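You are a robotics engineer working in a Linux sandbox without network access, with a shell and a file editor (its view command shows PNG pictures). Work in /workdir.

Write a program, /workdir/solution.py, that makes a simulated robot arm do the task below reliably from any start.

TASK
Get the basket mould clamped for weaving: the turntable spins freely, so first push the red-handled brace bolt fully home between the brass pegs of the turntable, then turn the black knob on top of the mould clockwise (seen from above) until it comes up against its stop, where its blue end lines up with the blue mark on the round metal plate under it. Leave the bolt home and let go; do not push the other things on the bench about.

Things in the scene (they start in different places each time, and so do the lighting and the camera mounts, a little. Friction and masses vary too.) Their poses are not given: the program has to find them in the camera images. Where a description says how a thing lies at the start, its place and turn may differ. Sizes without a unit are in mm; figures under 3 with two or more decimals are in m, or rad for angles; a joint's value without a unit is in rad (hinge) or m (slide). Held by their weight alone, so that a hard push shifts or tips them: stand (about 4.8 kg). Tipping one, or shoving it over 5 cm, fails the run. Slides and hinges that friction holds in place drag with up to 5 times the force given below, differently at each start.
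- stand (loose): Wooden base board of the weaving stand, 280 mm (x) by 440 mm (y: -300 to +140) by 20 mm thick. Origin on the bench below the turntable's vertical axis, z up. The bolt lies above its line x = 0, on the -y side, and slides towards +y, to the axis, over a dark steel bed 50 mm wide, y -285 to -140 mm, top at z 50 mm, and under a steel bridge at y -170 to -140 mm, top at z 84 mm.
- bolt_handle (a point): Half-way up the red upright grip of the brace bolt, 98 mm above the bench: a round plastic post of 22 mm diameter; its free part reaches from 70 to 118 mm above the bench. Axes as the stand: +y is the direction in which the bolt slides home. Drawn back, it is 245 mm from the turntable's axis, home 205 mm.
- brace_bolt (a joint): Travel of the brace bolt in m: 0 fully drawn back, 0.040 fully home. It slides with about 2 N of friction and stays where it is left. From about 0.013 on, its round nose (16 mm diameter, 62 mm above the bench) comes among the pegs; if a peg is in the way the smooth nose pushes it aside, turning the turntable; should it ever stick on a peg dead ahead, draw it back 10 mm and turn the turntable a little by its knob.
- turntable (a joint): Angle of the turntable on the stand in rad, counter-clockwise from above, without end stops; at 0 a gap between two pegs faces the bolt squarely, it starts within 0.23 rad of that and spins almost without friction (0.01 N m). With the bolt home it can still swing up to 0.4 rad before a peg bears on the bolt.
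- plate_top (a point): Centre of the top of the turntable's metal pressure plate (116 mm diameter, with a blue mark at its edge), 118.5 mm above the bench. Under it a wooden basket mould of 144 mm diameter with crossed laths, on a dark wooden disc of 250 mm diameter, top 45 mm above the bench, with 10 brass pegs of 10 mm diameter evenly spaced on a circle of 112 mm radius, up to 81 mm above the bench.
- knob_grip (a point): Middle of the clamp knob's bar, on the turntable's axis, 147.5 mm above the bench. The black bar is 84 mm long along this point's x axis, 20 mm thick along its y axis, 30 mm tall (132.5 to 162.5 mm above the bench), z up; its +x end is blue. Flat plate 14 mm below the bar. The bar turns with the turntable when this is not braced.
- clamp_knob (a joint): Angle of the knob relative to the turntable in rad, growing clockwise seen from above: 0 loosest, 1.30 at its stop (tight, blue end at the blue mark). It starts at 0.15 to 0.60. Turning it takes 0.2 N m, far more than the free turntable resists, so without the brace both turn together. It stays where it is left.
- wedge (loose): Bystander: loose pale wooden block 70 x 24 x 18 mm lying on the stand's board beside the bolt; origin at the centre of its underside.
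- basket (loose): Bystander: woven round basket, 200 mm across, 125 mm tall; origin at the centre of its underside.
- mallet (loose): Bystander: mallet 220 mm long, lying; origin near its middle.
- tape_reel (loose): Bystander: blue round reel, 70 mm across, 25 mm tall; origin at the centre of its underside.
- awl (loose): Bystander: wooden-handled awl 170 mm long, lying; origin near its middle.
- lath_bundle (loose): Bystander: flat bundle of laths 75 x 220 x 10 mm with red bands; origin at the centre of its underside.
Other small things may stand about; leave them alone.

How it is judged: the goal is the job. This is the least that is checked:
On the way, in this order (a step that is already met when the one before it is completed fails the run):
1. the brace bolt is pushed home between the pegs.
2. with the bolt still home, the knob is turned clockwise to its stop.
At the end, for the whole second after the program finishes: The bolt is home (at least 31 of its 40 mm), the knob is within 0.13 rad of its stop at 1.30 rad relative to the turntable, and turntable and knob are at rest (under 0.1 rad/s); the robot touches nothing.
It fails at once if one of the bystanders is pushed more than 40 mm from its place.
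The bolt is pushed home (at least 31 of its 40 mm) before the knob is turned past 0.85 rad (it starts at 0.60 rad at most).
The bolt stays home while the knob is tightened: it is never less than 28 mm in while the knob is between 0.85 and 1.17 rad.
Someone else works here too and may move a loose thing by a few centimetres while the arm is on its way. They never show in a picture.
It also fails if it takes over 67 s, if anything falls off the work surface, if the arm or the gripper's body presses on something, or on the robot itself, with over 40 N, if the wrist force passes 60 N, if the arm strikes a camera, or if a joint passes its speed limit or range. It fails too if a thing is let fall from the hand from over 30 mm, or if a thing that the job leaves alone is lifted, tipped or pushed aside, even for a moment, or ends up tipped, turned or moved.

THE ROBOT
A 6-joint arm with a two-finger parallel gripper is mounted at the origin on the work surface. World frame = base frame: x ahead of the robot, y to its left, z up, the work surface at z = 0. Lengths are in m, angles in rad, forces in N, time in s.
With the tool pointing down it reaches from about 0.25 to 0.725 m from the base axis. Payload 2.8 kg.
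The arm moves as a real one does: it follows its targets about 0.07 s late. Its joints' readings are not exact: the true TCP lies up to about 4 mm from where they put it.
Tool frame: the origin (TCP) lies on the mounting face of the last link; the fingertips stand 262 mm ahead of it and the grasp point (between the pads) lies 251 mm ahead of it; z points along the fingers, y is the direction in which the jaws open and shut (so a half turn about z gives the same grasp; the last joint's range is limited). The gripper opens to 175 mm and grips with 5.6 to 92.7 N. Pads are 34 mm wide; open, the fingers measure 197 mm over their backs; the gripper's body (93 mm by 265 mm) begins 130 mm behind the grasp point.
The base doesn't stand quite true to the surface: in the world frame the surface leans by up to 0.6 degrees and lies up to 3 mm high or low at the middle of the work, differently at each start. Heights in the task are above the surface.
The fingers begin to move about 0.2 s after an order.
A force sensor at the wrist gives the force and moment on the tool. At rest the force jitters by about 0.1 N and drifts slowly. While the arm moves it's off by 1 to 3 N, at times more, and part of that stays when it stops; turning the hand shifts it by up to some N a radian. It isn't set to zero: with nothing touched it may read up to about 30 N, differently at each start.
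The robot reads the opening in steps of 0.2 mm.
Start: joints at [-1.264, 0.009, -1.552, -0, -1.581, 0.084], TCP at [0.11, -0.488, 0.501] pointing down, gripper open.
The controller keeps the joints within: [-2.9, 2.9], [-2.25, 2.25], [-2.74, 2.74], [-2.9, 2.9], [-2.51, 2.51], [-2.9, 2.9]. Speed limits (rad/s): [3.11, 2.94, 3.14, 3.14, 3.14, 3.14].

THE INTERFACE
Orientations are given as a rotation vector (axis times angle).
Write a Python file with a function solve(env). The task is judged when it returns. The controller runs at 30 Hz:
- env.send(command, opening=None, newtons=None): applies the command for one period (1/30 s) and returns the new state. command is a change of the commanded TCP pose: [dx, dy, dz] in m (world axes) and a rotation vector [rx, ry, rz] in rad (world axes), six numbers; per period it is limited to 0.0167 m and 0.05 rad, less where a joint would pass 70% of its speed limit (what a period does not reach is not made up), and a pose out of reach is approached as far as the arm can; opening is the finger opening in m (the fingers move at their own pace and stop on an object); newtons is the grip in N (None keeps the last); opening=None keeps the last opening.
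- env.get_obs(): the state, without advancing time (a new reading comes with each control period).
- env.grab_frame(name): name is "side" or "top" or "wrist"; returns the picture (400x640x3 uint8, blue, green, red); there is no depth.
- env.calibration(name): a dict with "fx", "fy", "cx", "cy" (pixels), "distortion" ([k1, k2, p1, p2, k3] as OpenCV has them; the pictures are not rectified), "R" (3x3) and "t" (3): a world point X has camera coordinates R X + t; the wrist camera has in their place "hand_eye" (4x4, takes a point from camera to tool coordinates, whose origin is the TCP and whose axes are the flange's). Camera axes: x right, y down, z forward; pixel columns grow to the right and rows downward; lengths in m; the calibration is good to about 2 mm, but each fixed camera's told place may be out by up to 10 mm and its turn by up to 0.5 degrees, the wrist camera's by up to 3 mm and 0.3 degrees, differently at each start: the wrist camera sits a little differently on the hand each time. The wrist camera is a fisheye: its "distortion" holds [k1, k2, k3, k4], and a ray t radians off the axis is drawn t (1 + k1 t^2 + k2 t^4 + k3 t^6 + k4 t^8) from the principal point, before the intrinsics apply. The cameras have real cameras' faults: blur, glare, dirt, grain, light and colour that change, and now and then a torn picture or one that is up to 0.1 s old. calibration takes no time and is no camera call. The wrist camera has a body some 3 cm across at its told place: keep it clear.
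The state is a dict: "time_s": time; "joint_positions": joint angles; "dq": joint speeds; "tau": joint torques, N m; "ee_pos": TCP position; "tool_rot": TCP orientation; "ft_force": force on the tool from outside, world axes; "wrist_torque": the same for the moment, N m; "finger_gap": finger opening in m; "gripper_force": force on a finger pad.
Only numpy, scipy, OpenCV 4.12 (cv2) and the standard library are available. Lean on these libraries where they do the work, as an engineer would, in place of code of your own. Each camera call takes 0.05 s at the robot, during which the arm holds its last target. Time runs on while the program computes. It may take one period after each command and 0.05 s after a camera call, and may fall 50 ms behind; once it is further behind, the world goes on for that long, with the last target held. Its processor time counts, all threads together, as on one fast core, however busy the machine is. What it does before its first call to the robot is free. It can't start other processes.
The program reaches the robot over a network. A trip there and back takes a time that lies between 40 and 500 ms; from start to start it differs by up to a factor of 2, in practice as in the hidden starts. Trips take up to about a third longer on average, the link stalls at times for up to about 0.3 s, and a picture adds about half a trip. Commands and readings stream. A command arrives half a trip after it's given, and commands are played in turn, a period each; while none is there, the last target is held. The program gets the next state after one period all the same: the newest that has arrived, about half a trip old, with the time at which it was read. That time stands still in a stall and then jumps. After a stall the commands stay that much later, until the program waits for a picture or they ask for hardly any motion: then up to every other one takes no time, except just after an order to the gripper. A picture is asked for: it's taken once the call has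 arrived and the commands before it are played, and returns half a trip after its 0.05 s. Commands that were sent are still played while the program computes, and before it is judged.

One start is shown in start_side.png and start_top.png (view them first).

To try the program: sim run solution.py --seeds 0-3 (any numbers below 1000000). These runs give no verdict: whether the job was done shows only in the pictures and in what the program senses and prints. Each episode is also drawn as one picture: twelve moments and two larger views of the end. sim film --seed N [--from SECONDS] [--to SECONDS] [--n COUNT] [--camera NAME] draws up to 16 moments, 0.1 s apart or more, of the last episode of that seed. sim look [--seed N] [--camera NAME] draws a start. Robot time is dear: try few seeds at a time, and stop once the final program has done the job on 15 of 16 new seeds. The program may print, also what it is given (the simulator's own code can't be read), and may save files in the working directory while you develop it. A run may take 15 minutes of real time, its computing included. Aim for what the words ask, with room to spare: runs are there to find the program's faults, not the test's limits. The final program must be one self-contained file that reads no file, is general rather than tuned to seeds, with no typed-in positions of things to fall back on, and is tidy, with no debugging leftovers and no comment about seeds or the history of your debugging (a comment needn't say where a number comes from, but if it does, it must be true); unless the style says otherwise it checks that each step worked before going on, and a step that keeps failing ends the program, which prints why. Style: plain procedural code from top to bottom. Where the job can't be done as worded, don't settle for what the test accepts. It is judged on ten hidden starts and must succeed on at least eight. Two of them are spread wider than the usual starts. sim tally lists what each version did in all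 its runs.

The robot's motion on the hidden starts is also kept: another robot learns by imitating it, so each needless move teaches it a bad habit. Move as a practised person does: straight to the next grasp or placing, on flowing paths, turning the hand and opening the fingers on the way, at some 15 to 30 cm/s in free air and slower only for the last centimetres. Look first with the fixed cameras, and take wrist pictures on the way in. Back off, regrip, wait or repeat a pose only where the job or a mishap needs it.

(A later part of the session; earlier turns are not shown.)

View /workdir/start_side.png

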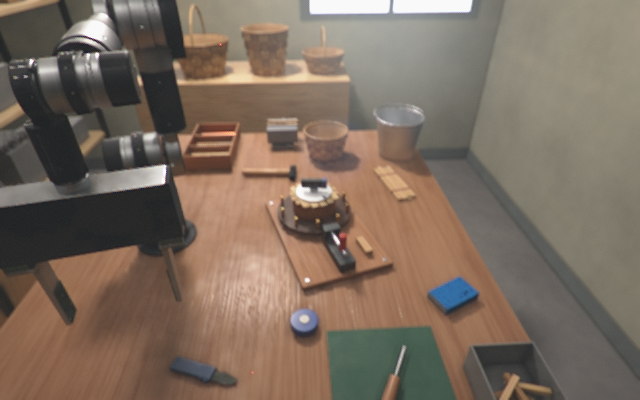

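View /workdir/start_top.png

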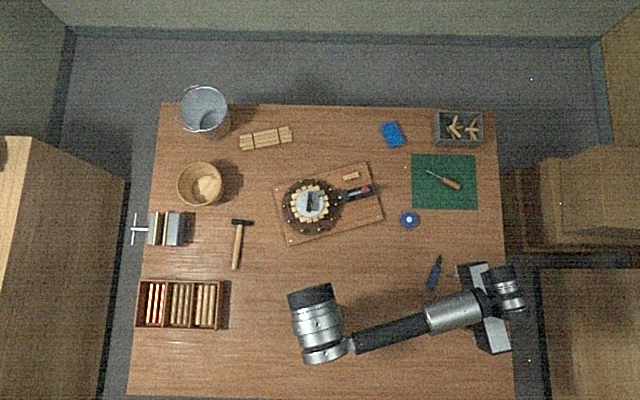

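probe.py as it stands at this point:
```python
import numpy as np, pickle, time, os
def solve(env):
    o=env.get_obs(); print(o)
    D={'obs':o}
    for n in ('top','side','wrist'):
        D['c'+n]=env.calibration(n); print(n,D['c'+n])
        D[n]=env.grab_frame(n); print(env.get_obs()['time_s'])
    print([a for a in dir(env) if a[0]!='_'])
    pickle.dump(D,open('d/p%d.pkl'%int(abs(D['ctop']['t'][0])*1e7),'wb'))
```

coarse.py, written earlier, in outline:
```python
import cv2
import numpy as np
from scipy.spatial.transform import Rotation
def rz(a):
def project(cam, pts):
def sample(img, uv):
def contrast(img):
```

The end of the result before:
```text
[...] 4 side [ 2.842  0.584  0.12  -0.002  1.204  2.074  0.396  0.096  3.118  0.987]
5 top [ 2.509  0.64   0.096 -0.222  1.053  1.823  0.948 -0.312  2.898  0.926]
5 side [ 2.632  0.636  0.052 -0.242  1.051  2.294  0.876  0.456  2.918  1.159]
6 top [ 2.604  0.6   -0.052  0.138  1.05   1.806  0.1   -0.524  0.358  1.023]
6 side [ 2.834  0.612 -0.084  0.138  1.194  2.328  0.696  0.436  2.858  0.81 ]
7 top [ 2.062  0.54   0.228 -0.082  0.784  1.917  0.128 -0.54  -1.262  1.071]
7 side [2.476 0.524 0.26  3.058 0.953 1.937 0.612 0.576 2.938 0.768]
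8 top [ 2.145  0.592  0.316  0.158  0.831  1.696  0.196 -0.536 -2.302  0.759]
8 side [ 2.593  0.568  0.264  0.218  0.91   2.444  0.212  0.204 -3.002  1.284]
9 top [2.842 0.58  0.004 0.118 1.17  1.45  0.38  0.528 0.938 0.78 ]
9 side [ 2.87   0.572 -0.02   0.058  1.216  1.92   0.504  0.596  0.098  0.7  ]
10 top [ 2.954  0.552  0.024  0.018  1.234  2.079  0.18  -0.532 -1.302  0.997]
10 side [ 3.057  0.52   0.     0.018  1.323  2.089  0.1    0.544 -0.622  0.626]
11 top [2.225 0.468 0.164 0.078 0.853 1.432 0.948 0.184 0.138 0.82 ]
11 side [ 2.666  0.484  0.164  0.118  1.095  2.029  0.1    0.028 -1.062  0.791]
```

```bash
cd /workdir; cat coarse.py > probe.py; cat >> probe.py <<'E'
import pickle
def down(a): return Rotation.from_matrix(rz(a)@np.diag([1,-1,-1.]))
def solve(env):
    o=env.get_obs(); D={'w':[]}
    for n in ('top','side','wrist'): D['c'+n]=env.calibration(n)
    for n in ('top','side'): D[n]=env.grab_frame(n)
    f=find_stand([(D[n],D['c'+n]) for n in('top','side')]); print(np.round(f[:2],3))
    _,x,y,a,_=f[0]; D['f']=(x,y,a)
    S=[o['ee_pos'].copy(),Rotation.from_rotvec(o['tool_rot'])]
    def go(p,r,T):
        n=int(T*30); u=np.linspace(0,1,n+1); s=np.diff(u*u*(3-2*u))
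        d=np.r_[p-S[0],(r*S[1].inv()).as_rotvec()]
        for k in s: env.send(d*k,0.06)
        for k in range(3): env.send(np.zeros(6))
        S[:]=p,r
        im=env.grab_frame('wrist'); o=env.get_obs(); D['w'].append((im,o)); print(o['time_s'],(o['ee_pos']-p).round(4),o['finger_gap'],o['joint_positions'].round(2))
    for py,z,da,T in ((-.26,.22,0,2.6),(-.24,.15,0,.7),(-.13,.21,-.2,.9),(0,.2,-.4,.9)):
        go(np.array([x,y,0])+rz(a)@[0,py,z+.262],down(a+da),T)
    pickle.dump(D,open('d/q%d.pkl'%int(abs(D['ctop']['t'][0])*1e7),'wb'))
E
sim run probe.py --seeds 8-11; python3 -c "
import cv2,numpy as np,pickle,glob
Ds=[pickle.load(open(f,'rb')) for f in sorted(glob.glob('d/q*'))]
cv2.imwrite('m.png',np.vstack([np.hstack([D['w'][i][0][:320] for i in (1,2,3)]) for D in Ds]))
cv2.imwrite('m2.png',cv2.resize(np.vstack([Ds[0]['w'][i][0][:320] for i in (0,2)]),None,fx=2.5,fy=2.5,interpolation=cv2.INTER_CUBIC))"
```

View /workdir/m.png

View /workdir/m2.png

```text
seed 8: ran (9.42 s)
  peaks (forces smoothed over 0.04 s; joint_speed as a share of its limit): {'wrist_N': 7.73, 'joint_speed': 0.33}
  printed:
    [[ 4.279  0.568  0.308  0.218  1.616]
     [ 2.781  0.204  0.212 -3.002  1.444]]
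    3.9583 [-0.0005 -0.0003  0.0009] 0.060065 [ 0.15  0.38 -1.17 -0.   -1.59 -0.07]
    5.2083 [-0.0002  0.0003  0.0003] 0.060065 [ 0.19  0.38 -1.31 -0.   -1.45 -0.03]
    6.5917 [-0.0002  0.0008  0.0012] 0.060065 [ 0.36  0.37 -1.2   0.   -1.57  0.34]
    8.0 [ 0.0001 -0.0002 -0.    ] 0.060065 [ 0.56  0.44 -1.13  0.   -1.57  0.74]
seed 9: ran (9.14 s)
  peaks (forces smoothed over 0.04 s; joint_speed as a share of its limit): {'wrist_N': 2.0, 'joint_speed': 0.22}
  printed:
    [[4.493 0.588 0.012 0.038 1.737]
     [2.486 0.144 0.508 3.078 0.883]]
    3.75 [-0.      0.0006  0.0006] 0.060065 [-0.33  0.44 -1.09  0.   -1.61 -0.37]
    4.95 [-0.0001 -0.0002  0.0006] 0.060065 [-0.3   0.43 -1.25  0.   -1.46 -0.34]
    6.325 [-0.0001  0.0012  0.0007] 0.060065 [-0.13  0.31 -1.27  0.   -1.56  0.03]
    7.7417 [ 0.0001 -0.0003  0.0004] 0.060065 [ 0.09  0.26 -1.35  0.   -1.53  0.45]
seed 10: ran (8.98 s)
  peaks (forces smoothed over 0.04 s; joint_speed as a share of its limit): {'wrist_N': 2.38, 'joint_speed': 0.24}
  printed:
    [[ 5.829  0.524  0.032  0.058  2.502]
     [ 2.926  0.548  0.58  -1.742  1.281]]
    3.5917 [0.     0.     0.0004] 0.060065 [-0.33  0.25 -1.32  0.   -1.57 -0.39]
    4.75 [-0.0001  0.0002  0.0001] 0.060065 [-0.3   0.24 -1.47  0.   -1.42 -0.35]
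    6.2583 [-0.0001  0.0007  0.0011] 0.060065 [-0.1   0.12 -1.49  0.   -1.53  0.04]
    7.6 [0.0001 0.0001 0.0006] 0.060065 [ 0.14  0.08 -1.55  0.   -1.51  0.48]
seed 11: ran (9.05 s)
  peaks (forces smoothed over 0.04 s; joint_speed as a share of its limit): {'wrist_N': 1.93, 'joint_speed': 0.26}
  printed:
    [[ 3.853  0.444  0.188  0.158  1.237]
     [ 2.106  0.772 -0.456 -0.402  0.962]]
    3.6833 [-0.0002  0.0003  0.0001] 0.060065 [-0.05 -0.02 -1.62  0.   -1.54 -0.21]
    4.9417 [-0.0003  0.0004  0.0004] 0.060065 [-0.01 -0.02 -1.76  0.   -1.4  -0.17]
    6.3 [ 0.0002  0.0008 -0.0008] 0.060065 [ 0.22 -0.08 -1.7   0.   -1.52  0.26]
    7.6417 [-0.0006 -0.0002  0.0012] 0.060065 [ 0.49 -0.04 -1.68 -0.   -1.5   0.73]
seed 8 drawn, picture: /workdir/pics/film_6_8.png
seed 9 drawn, picture: /workdir/pics/film_6_9.png
seed 10 drawn, picture: /workdir/pics/film_6_10.png
seed 11 drawn, picture: /workdir/pics/film_6_11.png
4 run
```

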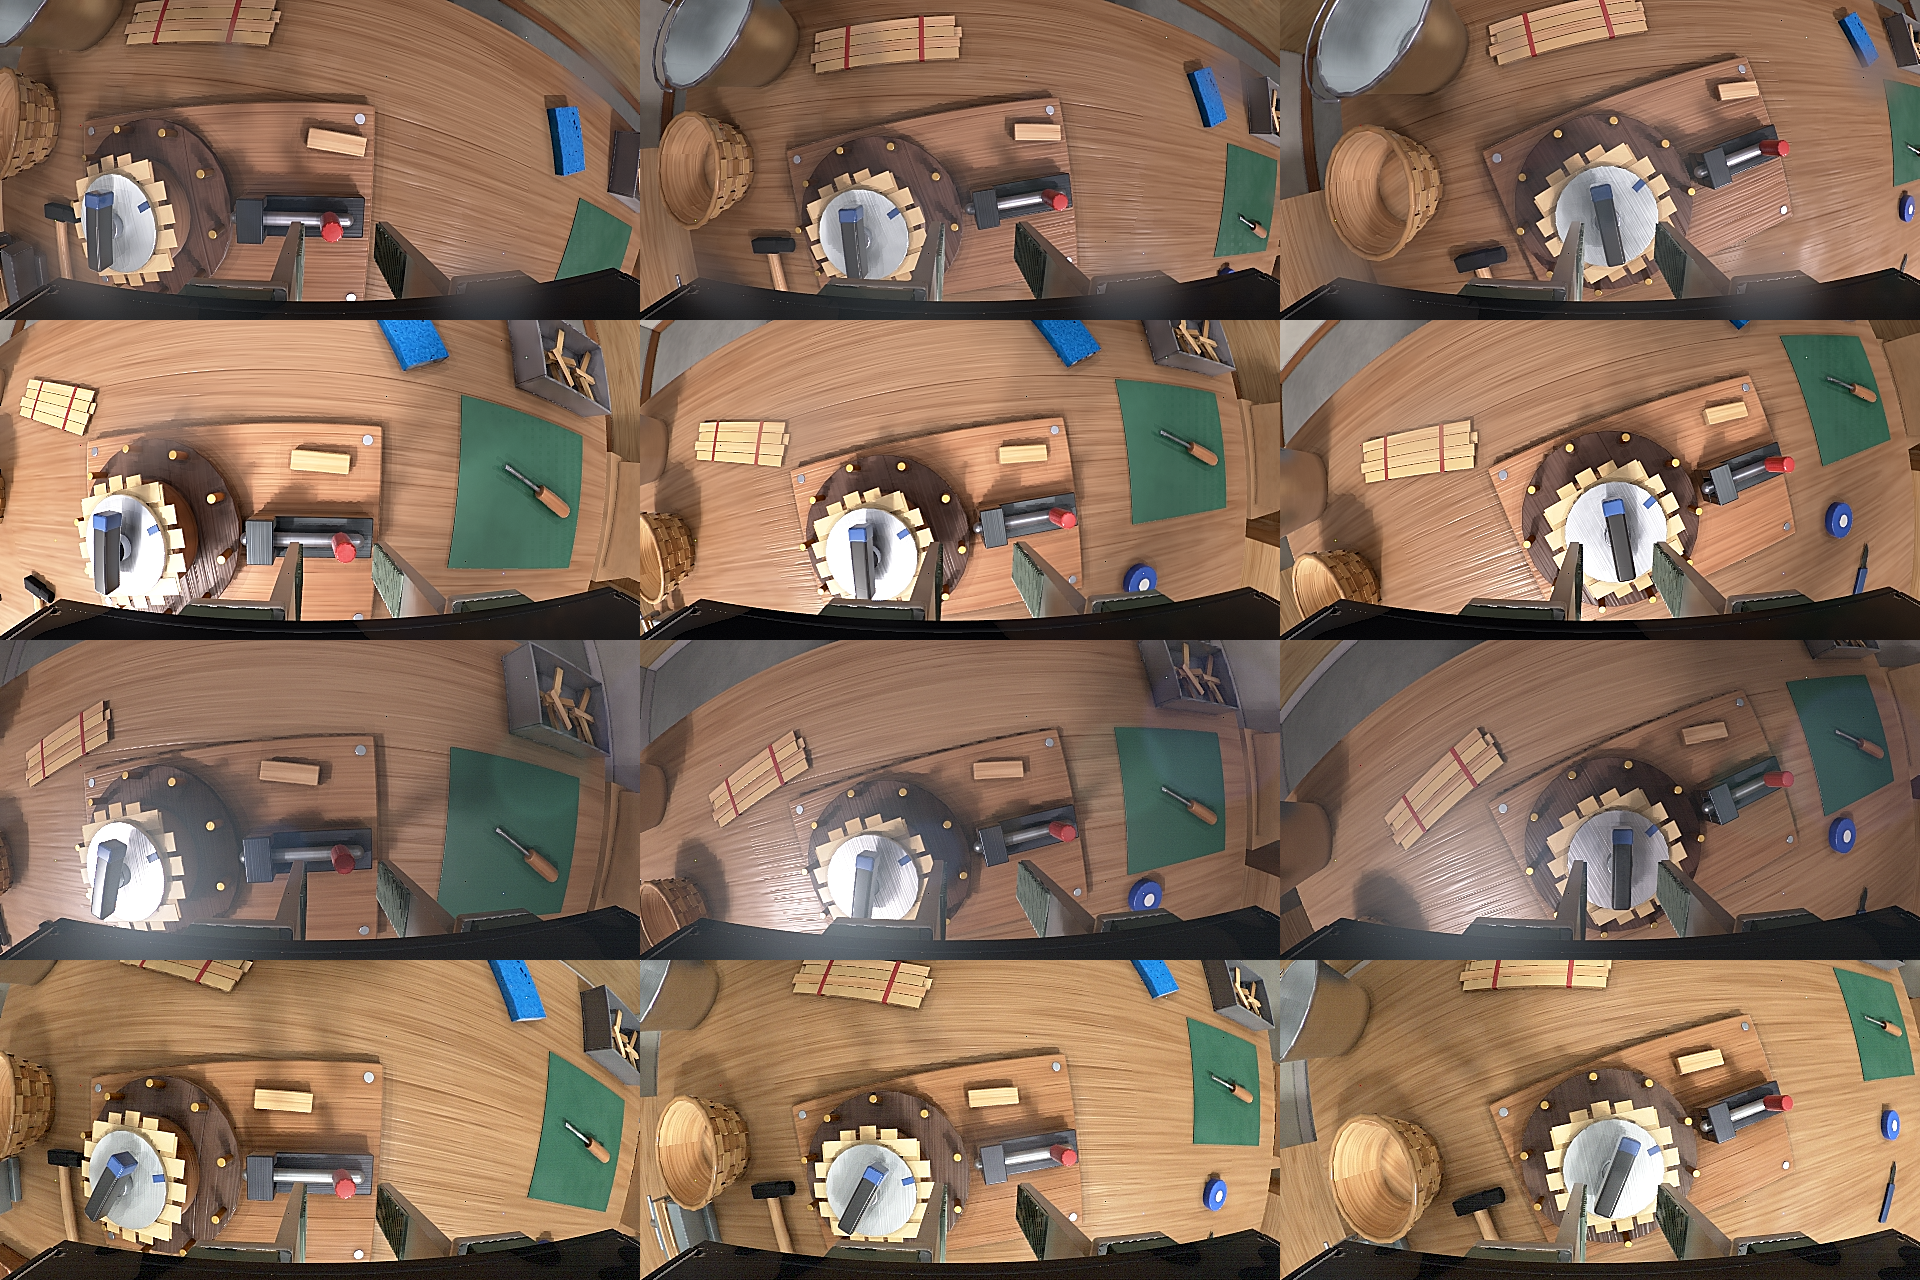

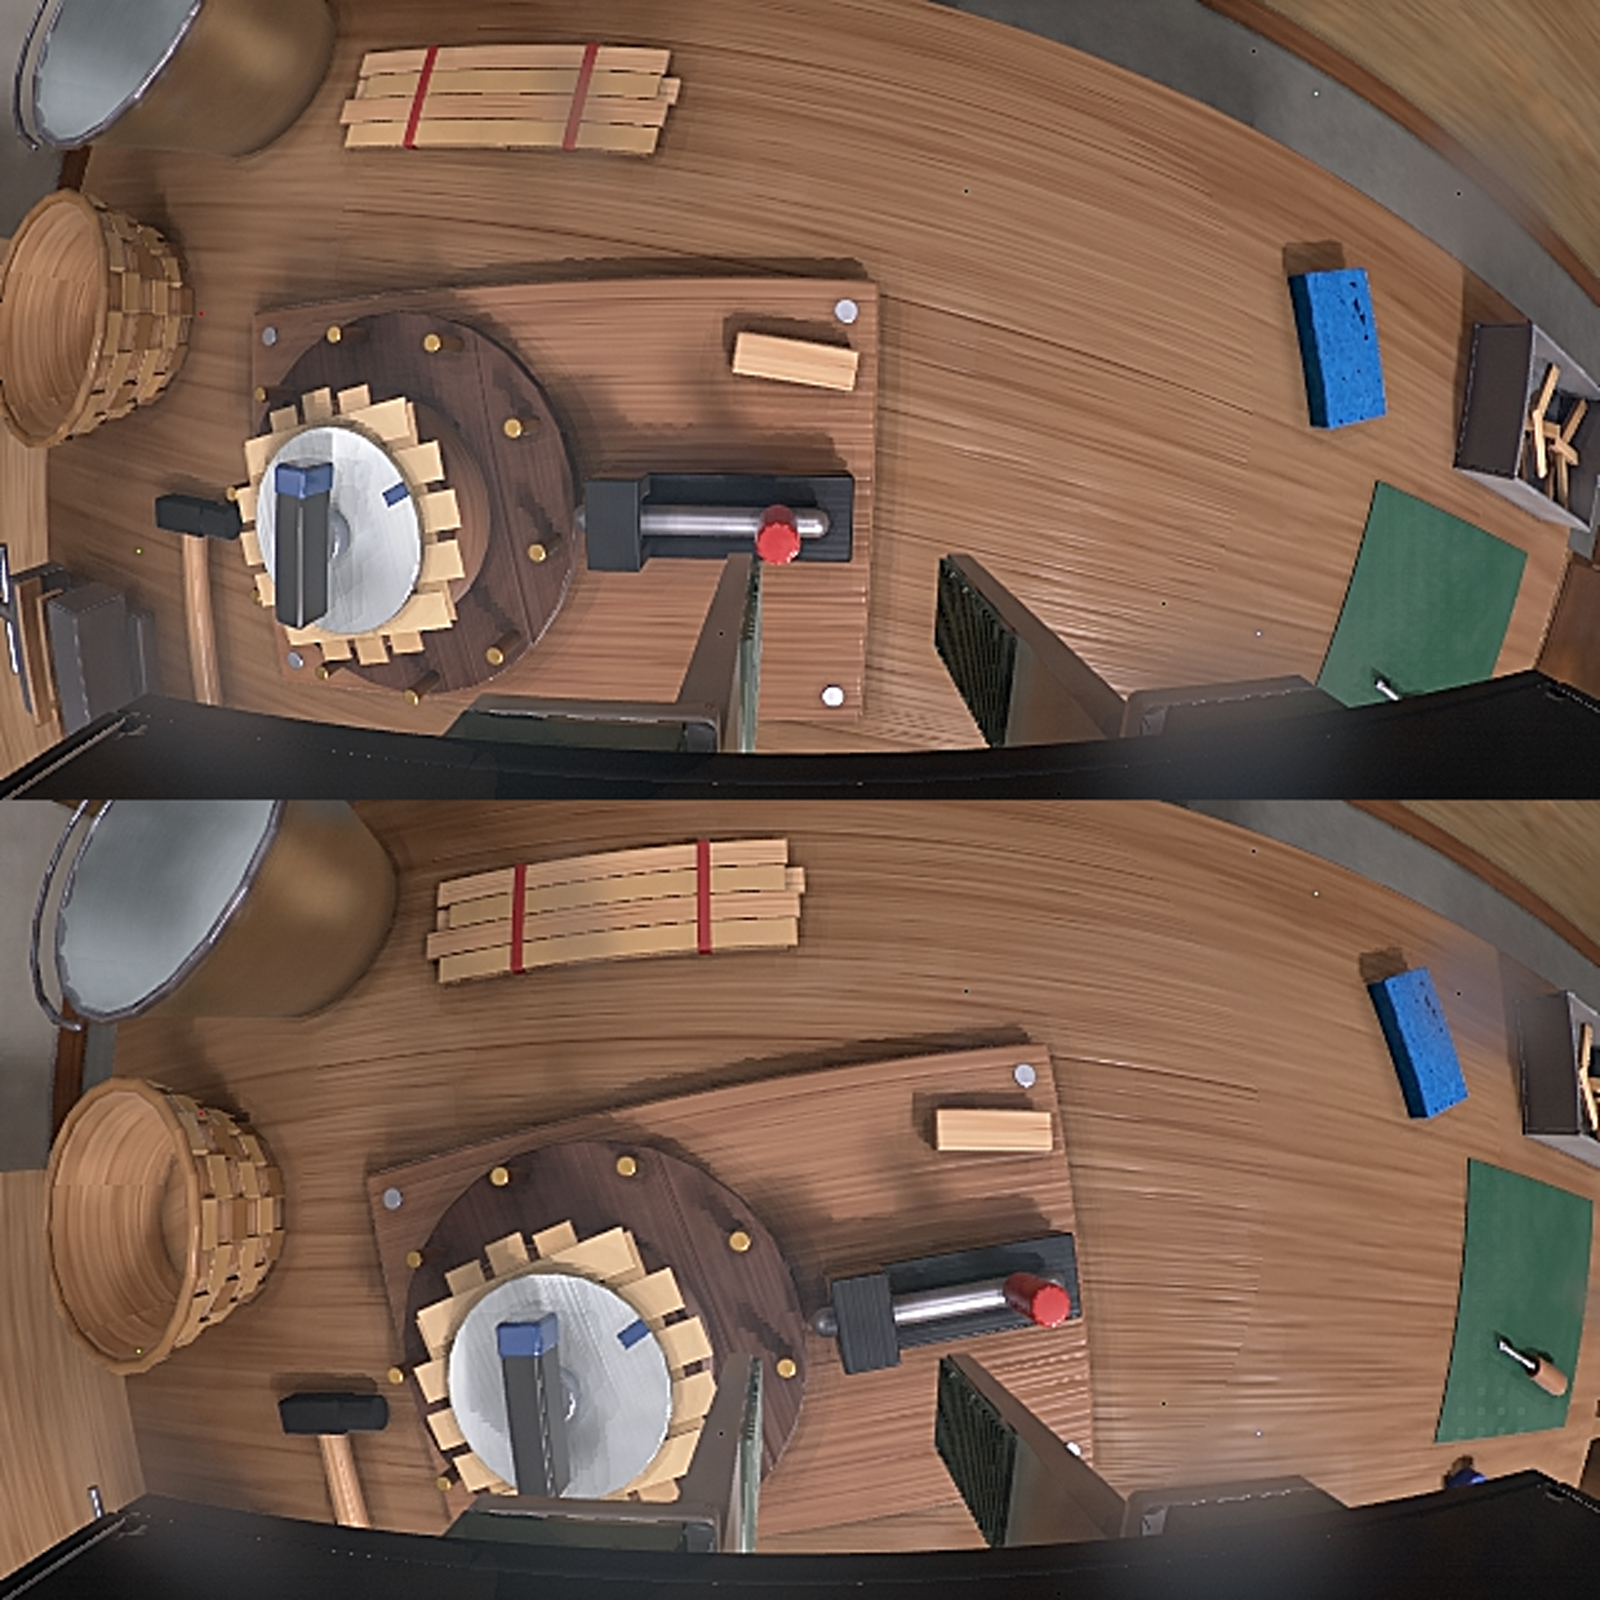

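```bash
cd /workdir; cat > fine.py <<'E'
from coarse import *
from scipy.optimize import least_squares
TIP=0.262
def channels(img):
    b, g, r = cv2.split(np.log(cv2.GaussianBlur(img.astype(np.float32), (0, 0), 0.9) + 12))
    return {"cool": b - r, "red": r - g, "green": g - r, "dark": -r, "brass": r + g - b}

def wrist_camera(calib, obs, shift):
    tool = Rotation.from_rotvec(obs["tool_rot"]).as_matrix()
    rot = (tool @ calib["hand_eye"][:3, :3]).T
    eye = obs["ee_pos"] + tool @ (calib["hand_eye"][:3, 3] + [*shift, 0])
    return dict(calib, R=rot, t=-rot @ eye, eye=eye)

def line(a, b, normal, n):
    return np.linspace(a, b, n), np.tile(np.array(normal, float), (n, 1))

def fit_edges(maps, cam, outline, guess, spread, reaches, clear=None, dbg=None):
    p = guess = np.array(guess, float)
    for reach in reaches:
        steps = np.arange(-reach, reach + 0.1, 0.25)
        seen, dirs, weights = [], [], []
        for name, pts, out in outline(p):
            uv = project(cam, pts)
            d = project(cam, pts + 0.001 * out) - uv
            d /= np.linalg.norm(d, axis=1, keepdims=True)
            ray = uv[:, None] + steps[:, None] * d[:, None]
            drop = sample(maps[name], ray - d[:, None]) - sample(maps[name], ray + d[:, None])
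            best = drop.max(1)
            w = np.clip(best / max(np.median(best), 0.04), 0, 1)
            if clear is not None:
                w *= sample(clear, uv[None])[0]
            seen.append(uv + steps[drop.argmax(1), None] * d); dirs.append(d); weights.append(w)
        cuts = np.cumsum([len(w) for w in weights])[:-1]
        seen, dirs, weights = map(np.concatenate, (seen, dirs, weights))
        def misfit(q):
            return ((project(cam, np.vstack([e[1] for e in outline(q)])) - seen) * dirs).sum(1)
        p = least_squares(lambda q: np.r_[weights * misfit(q), (q - guess) / spread], p, x_scale=spread, loss="cauchy", f_scale=reach / 5, max_nfev=8).x
    good = (np.abs(misfit(p)) < 1.5) & (weights > 0.4)
    if dbg is not None: dbg.append((project(cam, np.vstack([e[1] for e in outline(p)])), seen, good))
    return p, [g.mean() for g in np.split(good, cuts)]

def silhouette(xy, out, eye, low, high):
    facing = ((eye[:2] - xy) * out).sum(1) > 0
    return np.c_[xy, np.where(facing, low, high)], np.c_[out, np.zeros(len(out))]

def unit(a):
    return np.stack([np.cos(a), np.sin(a)], -1)

def box_sides(sides, centre, yaw):
    xy, out = map(np.vstack, zip(*(line(*s) for s in sides)))
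    turn = rz(yaw)[:2, :2].T
    return xy @ turn + centre[:2], out @ turn

def stand_outline(p, eye):
    z = p[2]
    ring = unit(np.linspace(0, 2 * np.pi, 60, endpoint=False))
    bed = box_sides([((s*0.025, -0.28), (s*0.025, -0.18), (s, 0), 14) for s in (-1,1)] + [((-0.021, -0.285), (0.021, -0.285), (0, -1), 14)], p, p[3])
    return [("cool", *silhouette(p[:2] + 0.058 * ring, ring, eye, z + PL, z + 0.1185)),
            ("cool", *silhouette(*bed, eye, z + 0.02, z + 0.05))]
PL=0.1145
def handle_outline(xy, z, eye):
    away = np.arctan2(*(xy - eye[:2])[::-1])
    a = np.r_[np.full(5, -np.pi / 2), np.linspace(-np.pi / 2, np.pi / 2, 16), np.full(5, np.pi / 2)]
    h = np.r_[np.linspace(0.09, 0.115, 5), np.full(16, 0.118), np.linspace(0.115, 0.09, 5)]
    out = unit(away + a)
    return [("red", np.c_[xy + 0.011 * out, z + h], np.c_[out, 0 * h])]

def knob_outline(p, z, eye):
    bar = box_sides([((-0.038, s*0.01), (0.038, s*0.01), (0, s), 16) for s in (-1,1)] + [((s*0.042, -0.007), (s*0.042, 0.007), (s, 0), 5) for s in (-1,1)], p, p[2])
    return [("dark", *silhouette(*bar, eye, z + 0.1325, z + 0.1625))]

def pad_outline(shift, gap):
    y = gap / 2
    sides = [((-0.014, y, TIP), (0.014, y, TIP), (0, -1, 0), 14)] + [((s*0.017, y, TIP - 0.004), (s*0.017, y, TIP - 0.04), (s, s*0.9, 0), 10) for s in (-1, 1)]
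    pts, out = map(np.vstack, zip(*(line(*s) for s in sides)))
    return [("green", pts - [*shift, 0], out)]

def locate_stand(maps, cam, clear, guess, dbg=None):
    step = 0.002
    gx, gy = np.mgrid[-80:81, -80:81] * step
    flat = sample(maps["cool"], project(cam, np.dstack([gx, gy, 0 * gx + 0.1185]) + guess[:3]))
    r = np.hypot(gx, gy)[45:-45, 45:-45]
    ring = ((r > 0.046) & (r < 0.069)).astype(np.float32)
    match = cv2.matchTemplate(flat, (r < 0.058).astype(np.float32), cv2.TM_CCOEFF_NORMED, mask=ring)
    cell = np.unravel_index(np.nan_to_num(match, posinf=0).argmax(), match.shape)
    centre = guess[:3] + np.r_[(np.array(cell) - 45) * step, 0]
    yaws = guess[3] + np.arange(-0.4, 0.4, 0.005)
    turns = np.array([rz(a).T for a in yaws])
    def strip(xs):
        pts = np.array([[x, y, 0.045] for x in xs for y in np.linspace(-0.28, -0.15, 14)])
        return sample(maps["cool"], project(cam, pts @ turns + centre)).mean(1)
    yaw = yaws[np.argmax(strip((-0.02, -0.012, 0.012, 0.02)) - strip((-0.04, -0.032, 0.032, 0.04)))]
    return fit_edges(maps, cam, lambda p: stand_outline(p, cam["eye"]), [*centre, yaw], [0.02, 0.02, 0.005, 0.1], (7, 3), clear, dbg)
E
cat > t2.py <<'E'
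from fine import *
import fine,pickle,glob,time
np.set_printoptions(precision=4,suppress=True,linewidth=200)
rows=[]
for f in sorted(glob.glob('d/q*')):
    D=pickle.load(open(f,'rb')); print(f,np.array(D['f'])); row=[]
    for im,o in D['w']:
        t=time.process_time();dbg=[]
        m=channels(im)
        sh,g0=fit_edges(m,wrist_camera(D['cwrist'],dict(tool_rot=np.zeros(3),ee_pos=np.zeros(3)),(0,0)),lambda s:pad_outline(s,o['finger_gap']),[0,0],[.003,.003],(6,3),dbg=dbg)
        cam=wrist_camera(D['cwrist'],o,sh); clear=np.ones((400,640),np.float32); clear[275:]=0
        x,y,a=D['f']
        p,g=locate_stand(m,cam,clear,np.array([x,y,0,a]),dbg)
        R=rz(p[3])
        h,gh=fit_edges(m,cam,lambda q:handle_outline(q,p[2],cam['eye']),(p[:3]+R@[0,-.245,0])[:2],[.02,.02],(7,3),dbg=dbg)
        A=p[3]+np.arange(-2.4,.74,.02); T=np.array([rz(a).T for a in A])
        bar=np.array([[x,y,.15] for x in np.linspace(-.038,.038,14) for y in (-.007,0,.007)])
        a=A[sample(m['dark'],project(cam,bar@T+p[:3])).mean(1).argmax()]
        k,gk=fit_edges(m,cam,lambda q:knob_outline(q,p[2],cam['eye']),[*p[:2],a],[.002,.002,.3],(6,3),dbg=dbg)
        A=np.arange(-.31,.31,.005); T=np.array([rz(a+p[3]).T for a in A])
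        pg=np.c_[.112*unit(np.arange(10)*np.pi/5),np.full(10,.081)]
        tt=A[sample(cv2.GaussianBlur(m['brass'],(0,0),2),project(cam,pg@T+p[:3])).mean(1).argmax()]
        mk=np.array([[*(r*unit(-1.3+d)),.119] for r in(.047,.05,.053) for d in(-.06,0,.06)])
        tm=A[sample(m['cool'],project(cam,mk@T+p[:3])).mean(1).argmax()]
        print(sh*1e3,p,(h-p[:2])@R[:2,:2]*1e3,(k[:2]-p[:2])*1e3,np.round([k[2],tt,tm],3),np.round(g0+g+gh+gk,2),round(time.process_time()-t,3))
        v=cv2.resize(im,None,fx=3,fy=3,interpolation=cv2.INTER_CUBIC)
        for uv,s,gd in dbg:
            for u,gg in zip(uv,gd): cv2.circle(v,tuple((u*3+1).round().astype(int).tolist()),1,(0,255,0) if gg else (255,0,255),-1)
        row.append(v[450:900,180:1560])
    rows.append(row)
cv2.imwrite('m.png',np.vstack([rows[0][1],rows[1][3],rows[2][1],rows[3][3]]))
E
python3 t2.py
```

View /workdir/m.png

```text
d/q175896.pkl [0.568  0.308  0.2184]
[ 1.5146 -1.841 ] [ 0.5667  0.3169 -0.0046  0.1766] [   6.1744 -242.7328] [ 0.0487 -2.3779] [0.045 0.185 0.195] [0.97 0.92 0.64 0.65 0.5 ] 0.066
[ 1.3724 -1.6824] [ 0.5677  0.3172 -0.0035  0.1751] [   6.6756 -243.2684] [-1.1784 -1.6821] [0.092 0.18  0.2  ] [0.94 0.88 0.67 0.58 0.48] 0.055
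[ 1.0785 -1.4878] [ 0.5673  0.3157 -0.0037  0.1737] [   5.3986 -242.8095] [-3.4988 -1.5201] [0.059 0.19  0.19 ] [0.94 0.83 0.67 0.88 0.52] 0.06
[ 1.7585 -1.7734] [ 0.5697  0.3158 -0.0025  0.1736] [   5.5052 -241.8156] [2.429  0.5316] [0.047 0.19  0.19 ] [0.97 0.87 0.4  0.81 0.83] 0.052
d/q21167.pkl [0.524  0.032  0.0584]
[0.7305 1.8268] [ 0.5229  0.0265 -0.0029  0.0189] [   6.7506 -245.03  ] [ 0.2098 -2.9416] [-0.162  0.145  0.15 ] [0.91 0.82 0.64 0.73 0.57] 0.053
[1.81   1.3422] [ 0.5243  0.0273 -0.0033  0.0179] [   7.7188 -245.0267] [ 0.2587 -3.2114] [-0.158  0.14   0.16 ] [0.97 0.67 0.62 0.65 0.57] 0.058
[1.4247 1.1844] [ 0.5244  0.0262 -0.0034  0.018 ] [   5.9287 -243.3499] [-0.0583 -2.2395] [-0.147  0.145  0.15 ] [0.97 0.83 0.52 0.88 0.62] 0.061
[2.0664 0.8703] [ 0.5271  0.0253 -0.0021  0.0187] [   5.5956 -241.0394] [-2.0258 -0.2145] [-0.134  0.145  0.15 ] [0.76 0.78 0.38 1.   0.64] 0.064
d/q385501.pkl [0.588  0.012  0.0384]
[ 0.3076 -2.8778] [ 0.5783  0.0112 -0.0024  0.0758] [   4.7693 -244.5111] [-0.0193 -0.9185] [-0.374  0.065  0.09 ] [0.94 0.73 0.67 0.88 0.62] 0.058
[ 0.7167 -2.7305] [ 0.5792  0.011  -0.0019  0.0955] [   0.9028 -244.6916] [ 0.0751 -1.8838] [-0.369  0.05   0.075] [0.82 0.65 0.52 0.88 0.52] 0.061
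[ 0.1712 -2.681 ] [ 0.5795  0.0103 -0.0019  0.0682] [   5.4068 -243.7809] [-0.0348 -1.426 ] [-0.353  0.075  0.08 ] [0.88 0.65 0.64 0.88 0.5 ] 0.061
[ 0.1025 -3.0157] [ 0.5808  0.0098 -0.003   0.067 ] [   5.1653 -243.9233] [2.7004 0.1453] [-0.372  0.075  0.075] [0.91 0.78 0.43 1.   0.48] 0.065
d/q70217.pkl [0.444  0.188  0.1584]
[ 2.453  -3.7983] [ 0.4494  0.1881 -0.0072  0.1184] [   5.4332 -244.1255] [-1.2599 -0.6179] [-0.588 -0.145 -0.14 ] [0.68 0.88 0.69 0.62 0.57] 0.061
[ 2.9842 -3.1725] [ 0.4501  0.1881 -0.0068  0.1163] [   6.2966 -244.6633] [-0.8958 -1.3433] [-0.59 -0.15 -0.13] [0.71 0.7  0.67 0.69 0.57] 0.063
[ 2.4035 -3.7478] [ 0.4498  0.1875 -0.0065  0.1161] [   4.2276 -244.6904] [ 2.2115 -1.5523] [-0.585 -0.145 -0.14 ] [0.74 0.87 0.57 0.85 0.52] 0.06
[ 3.7806 -3.7315] [ 0.4531  0.1872 -0.0073  0.1311] [   0.5595 -244.4351] [1.3644 0.278 ] [-0.599 -0.165 -0.16 ] [0.71 0.88 0.5  0.85 0.57] 0.062
```

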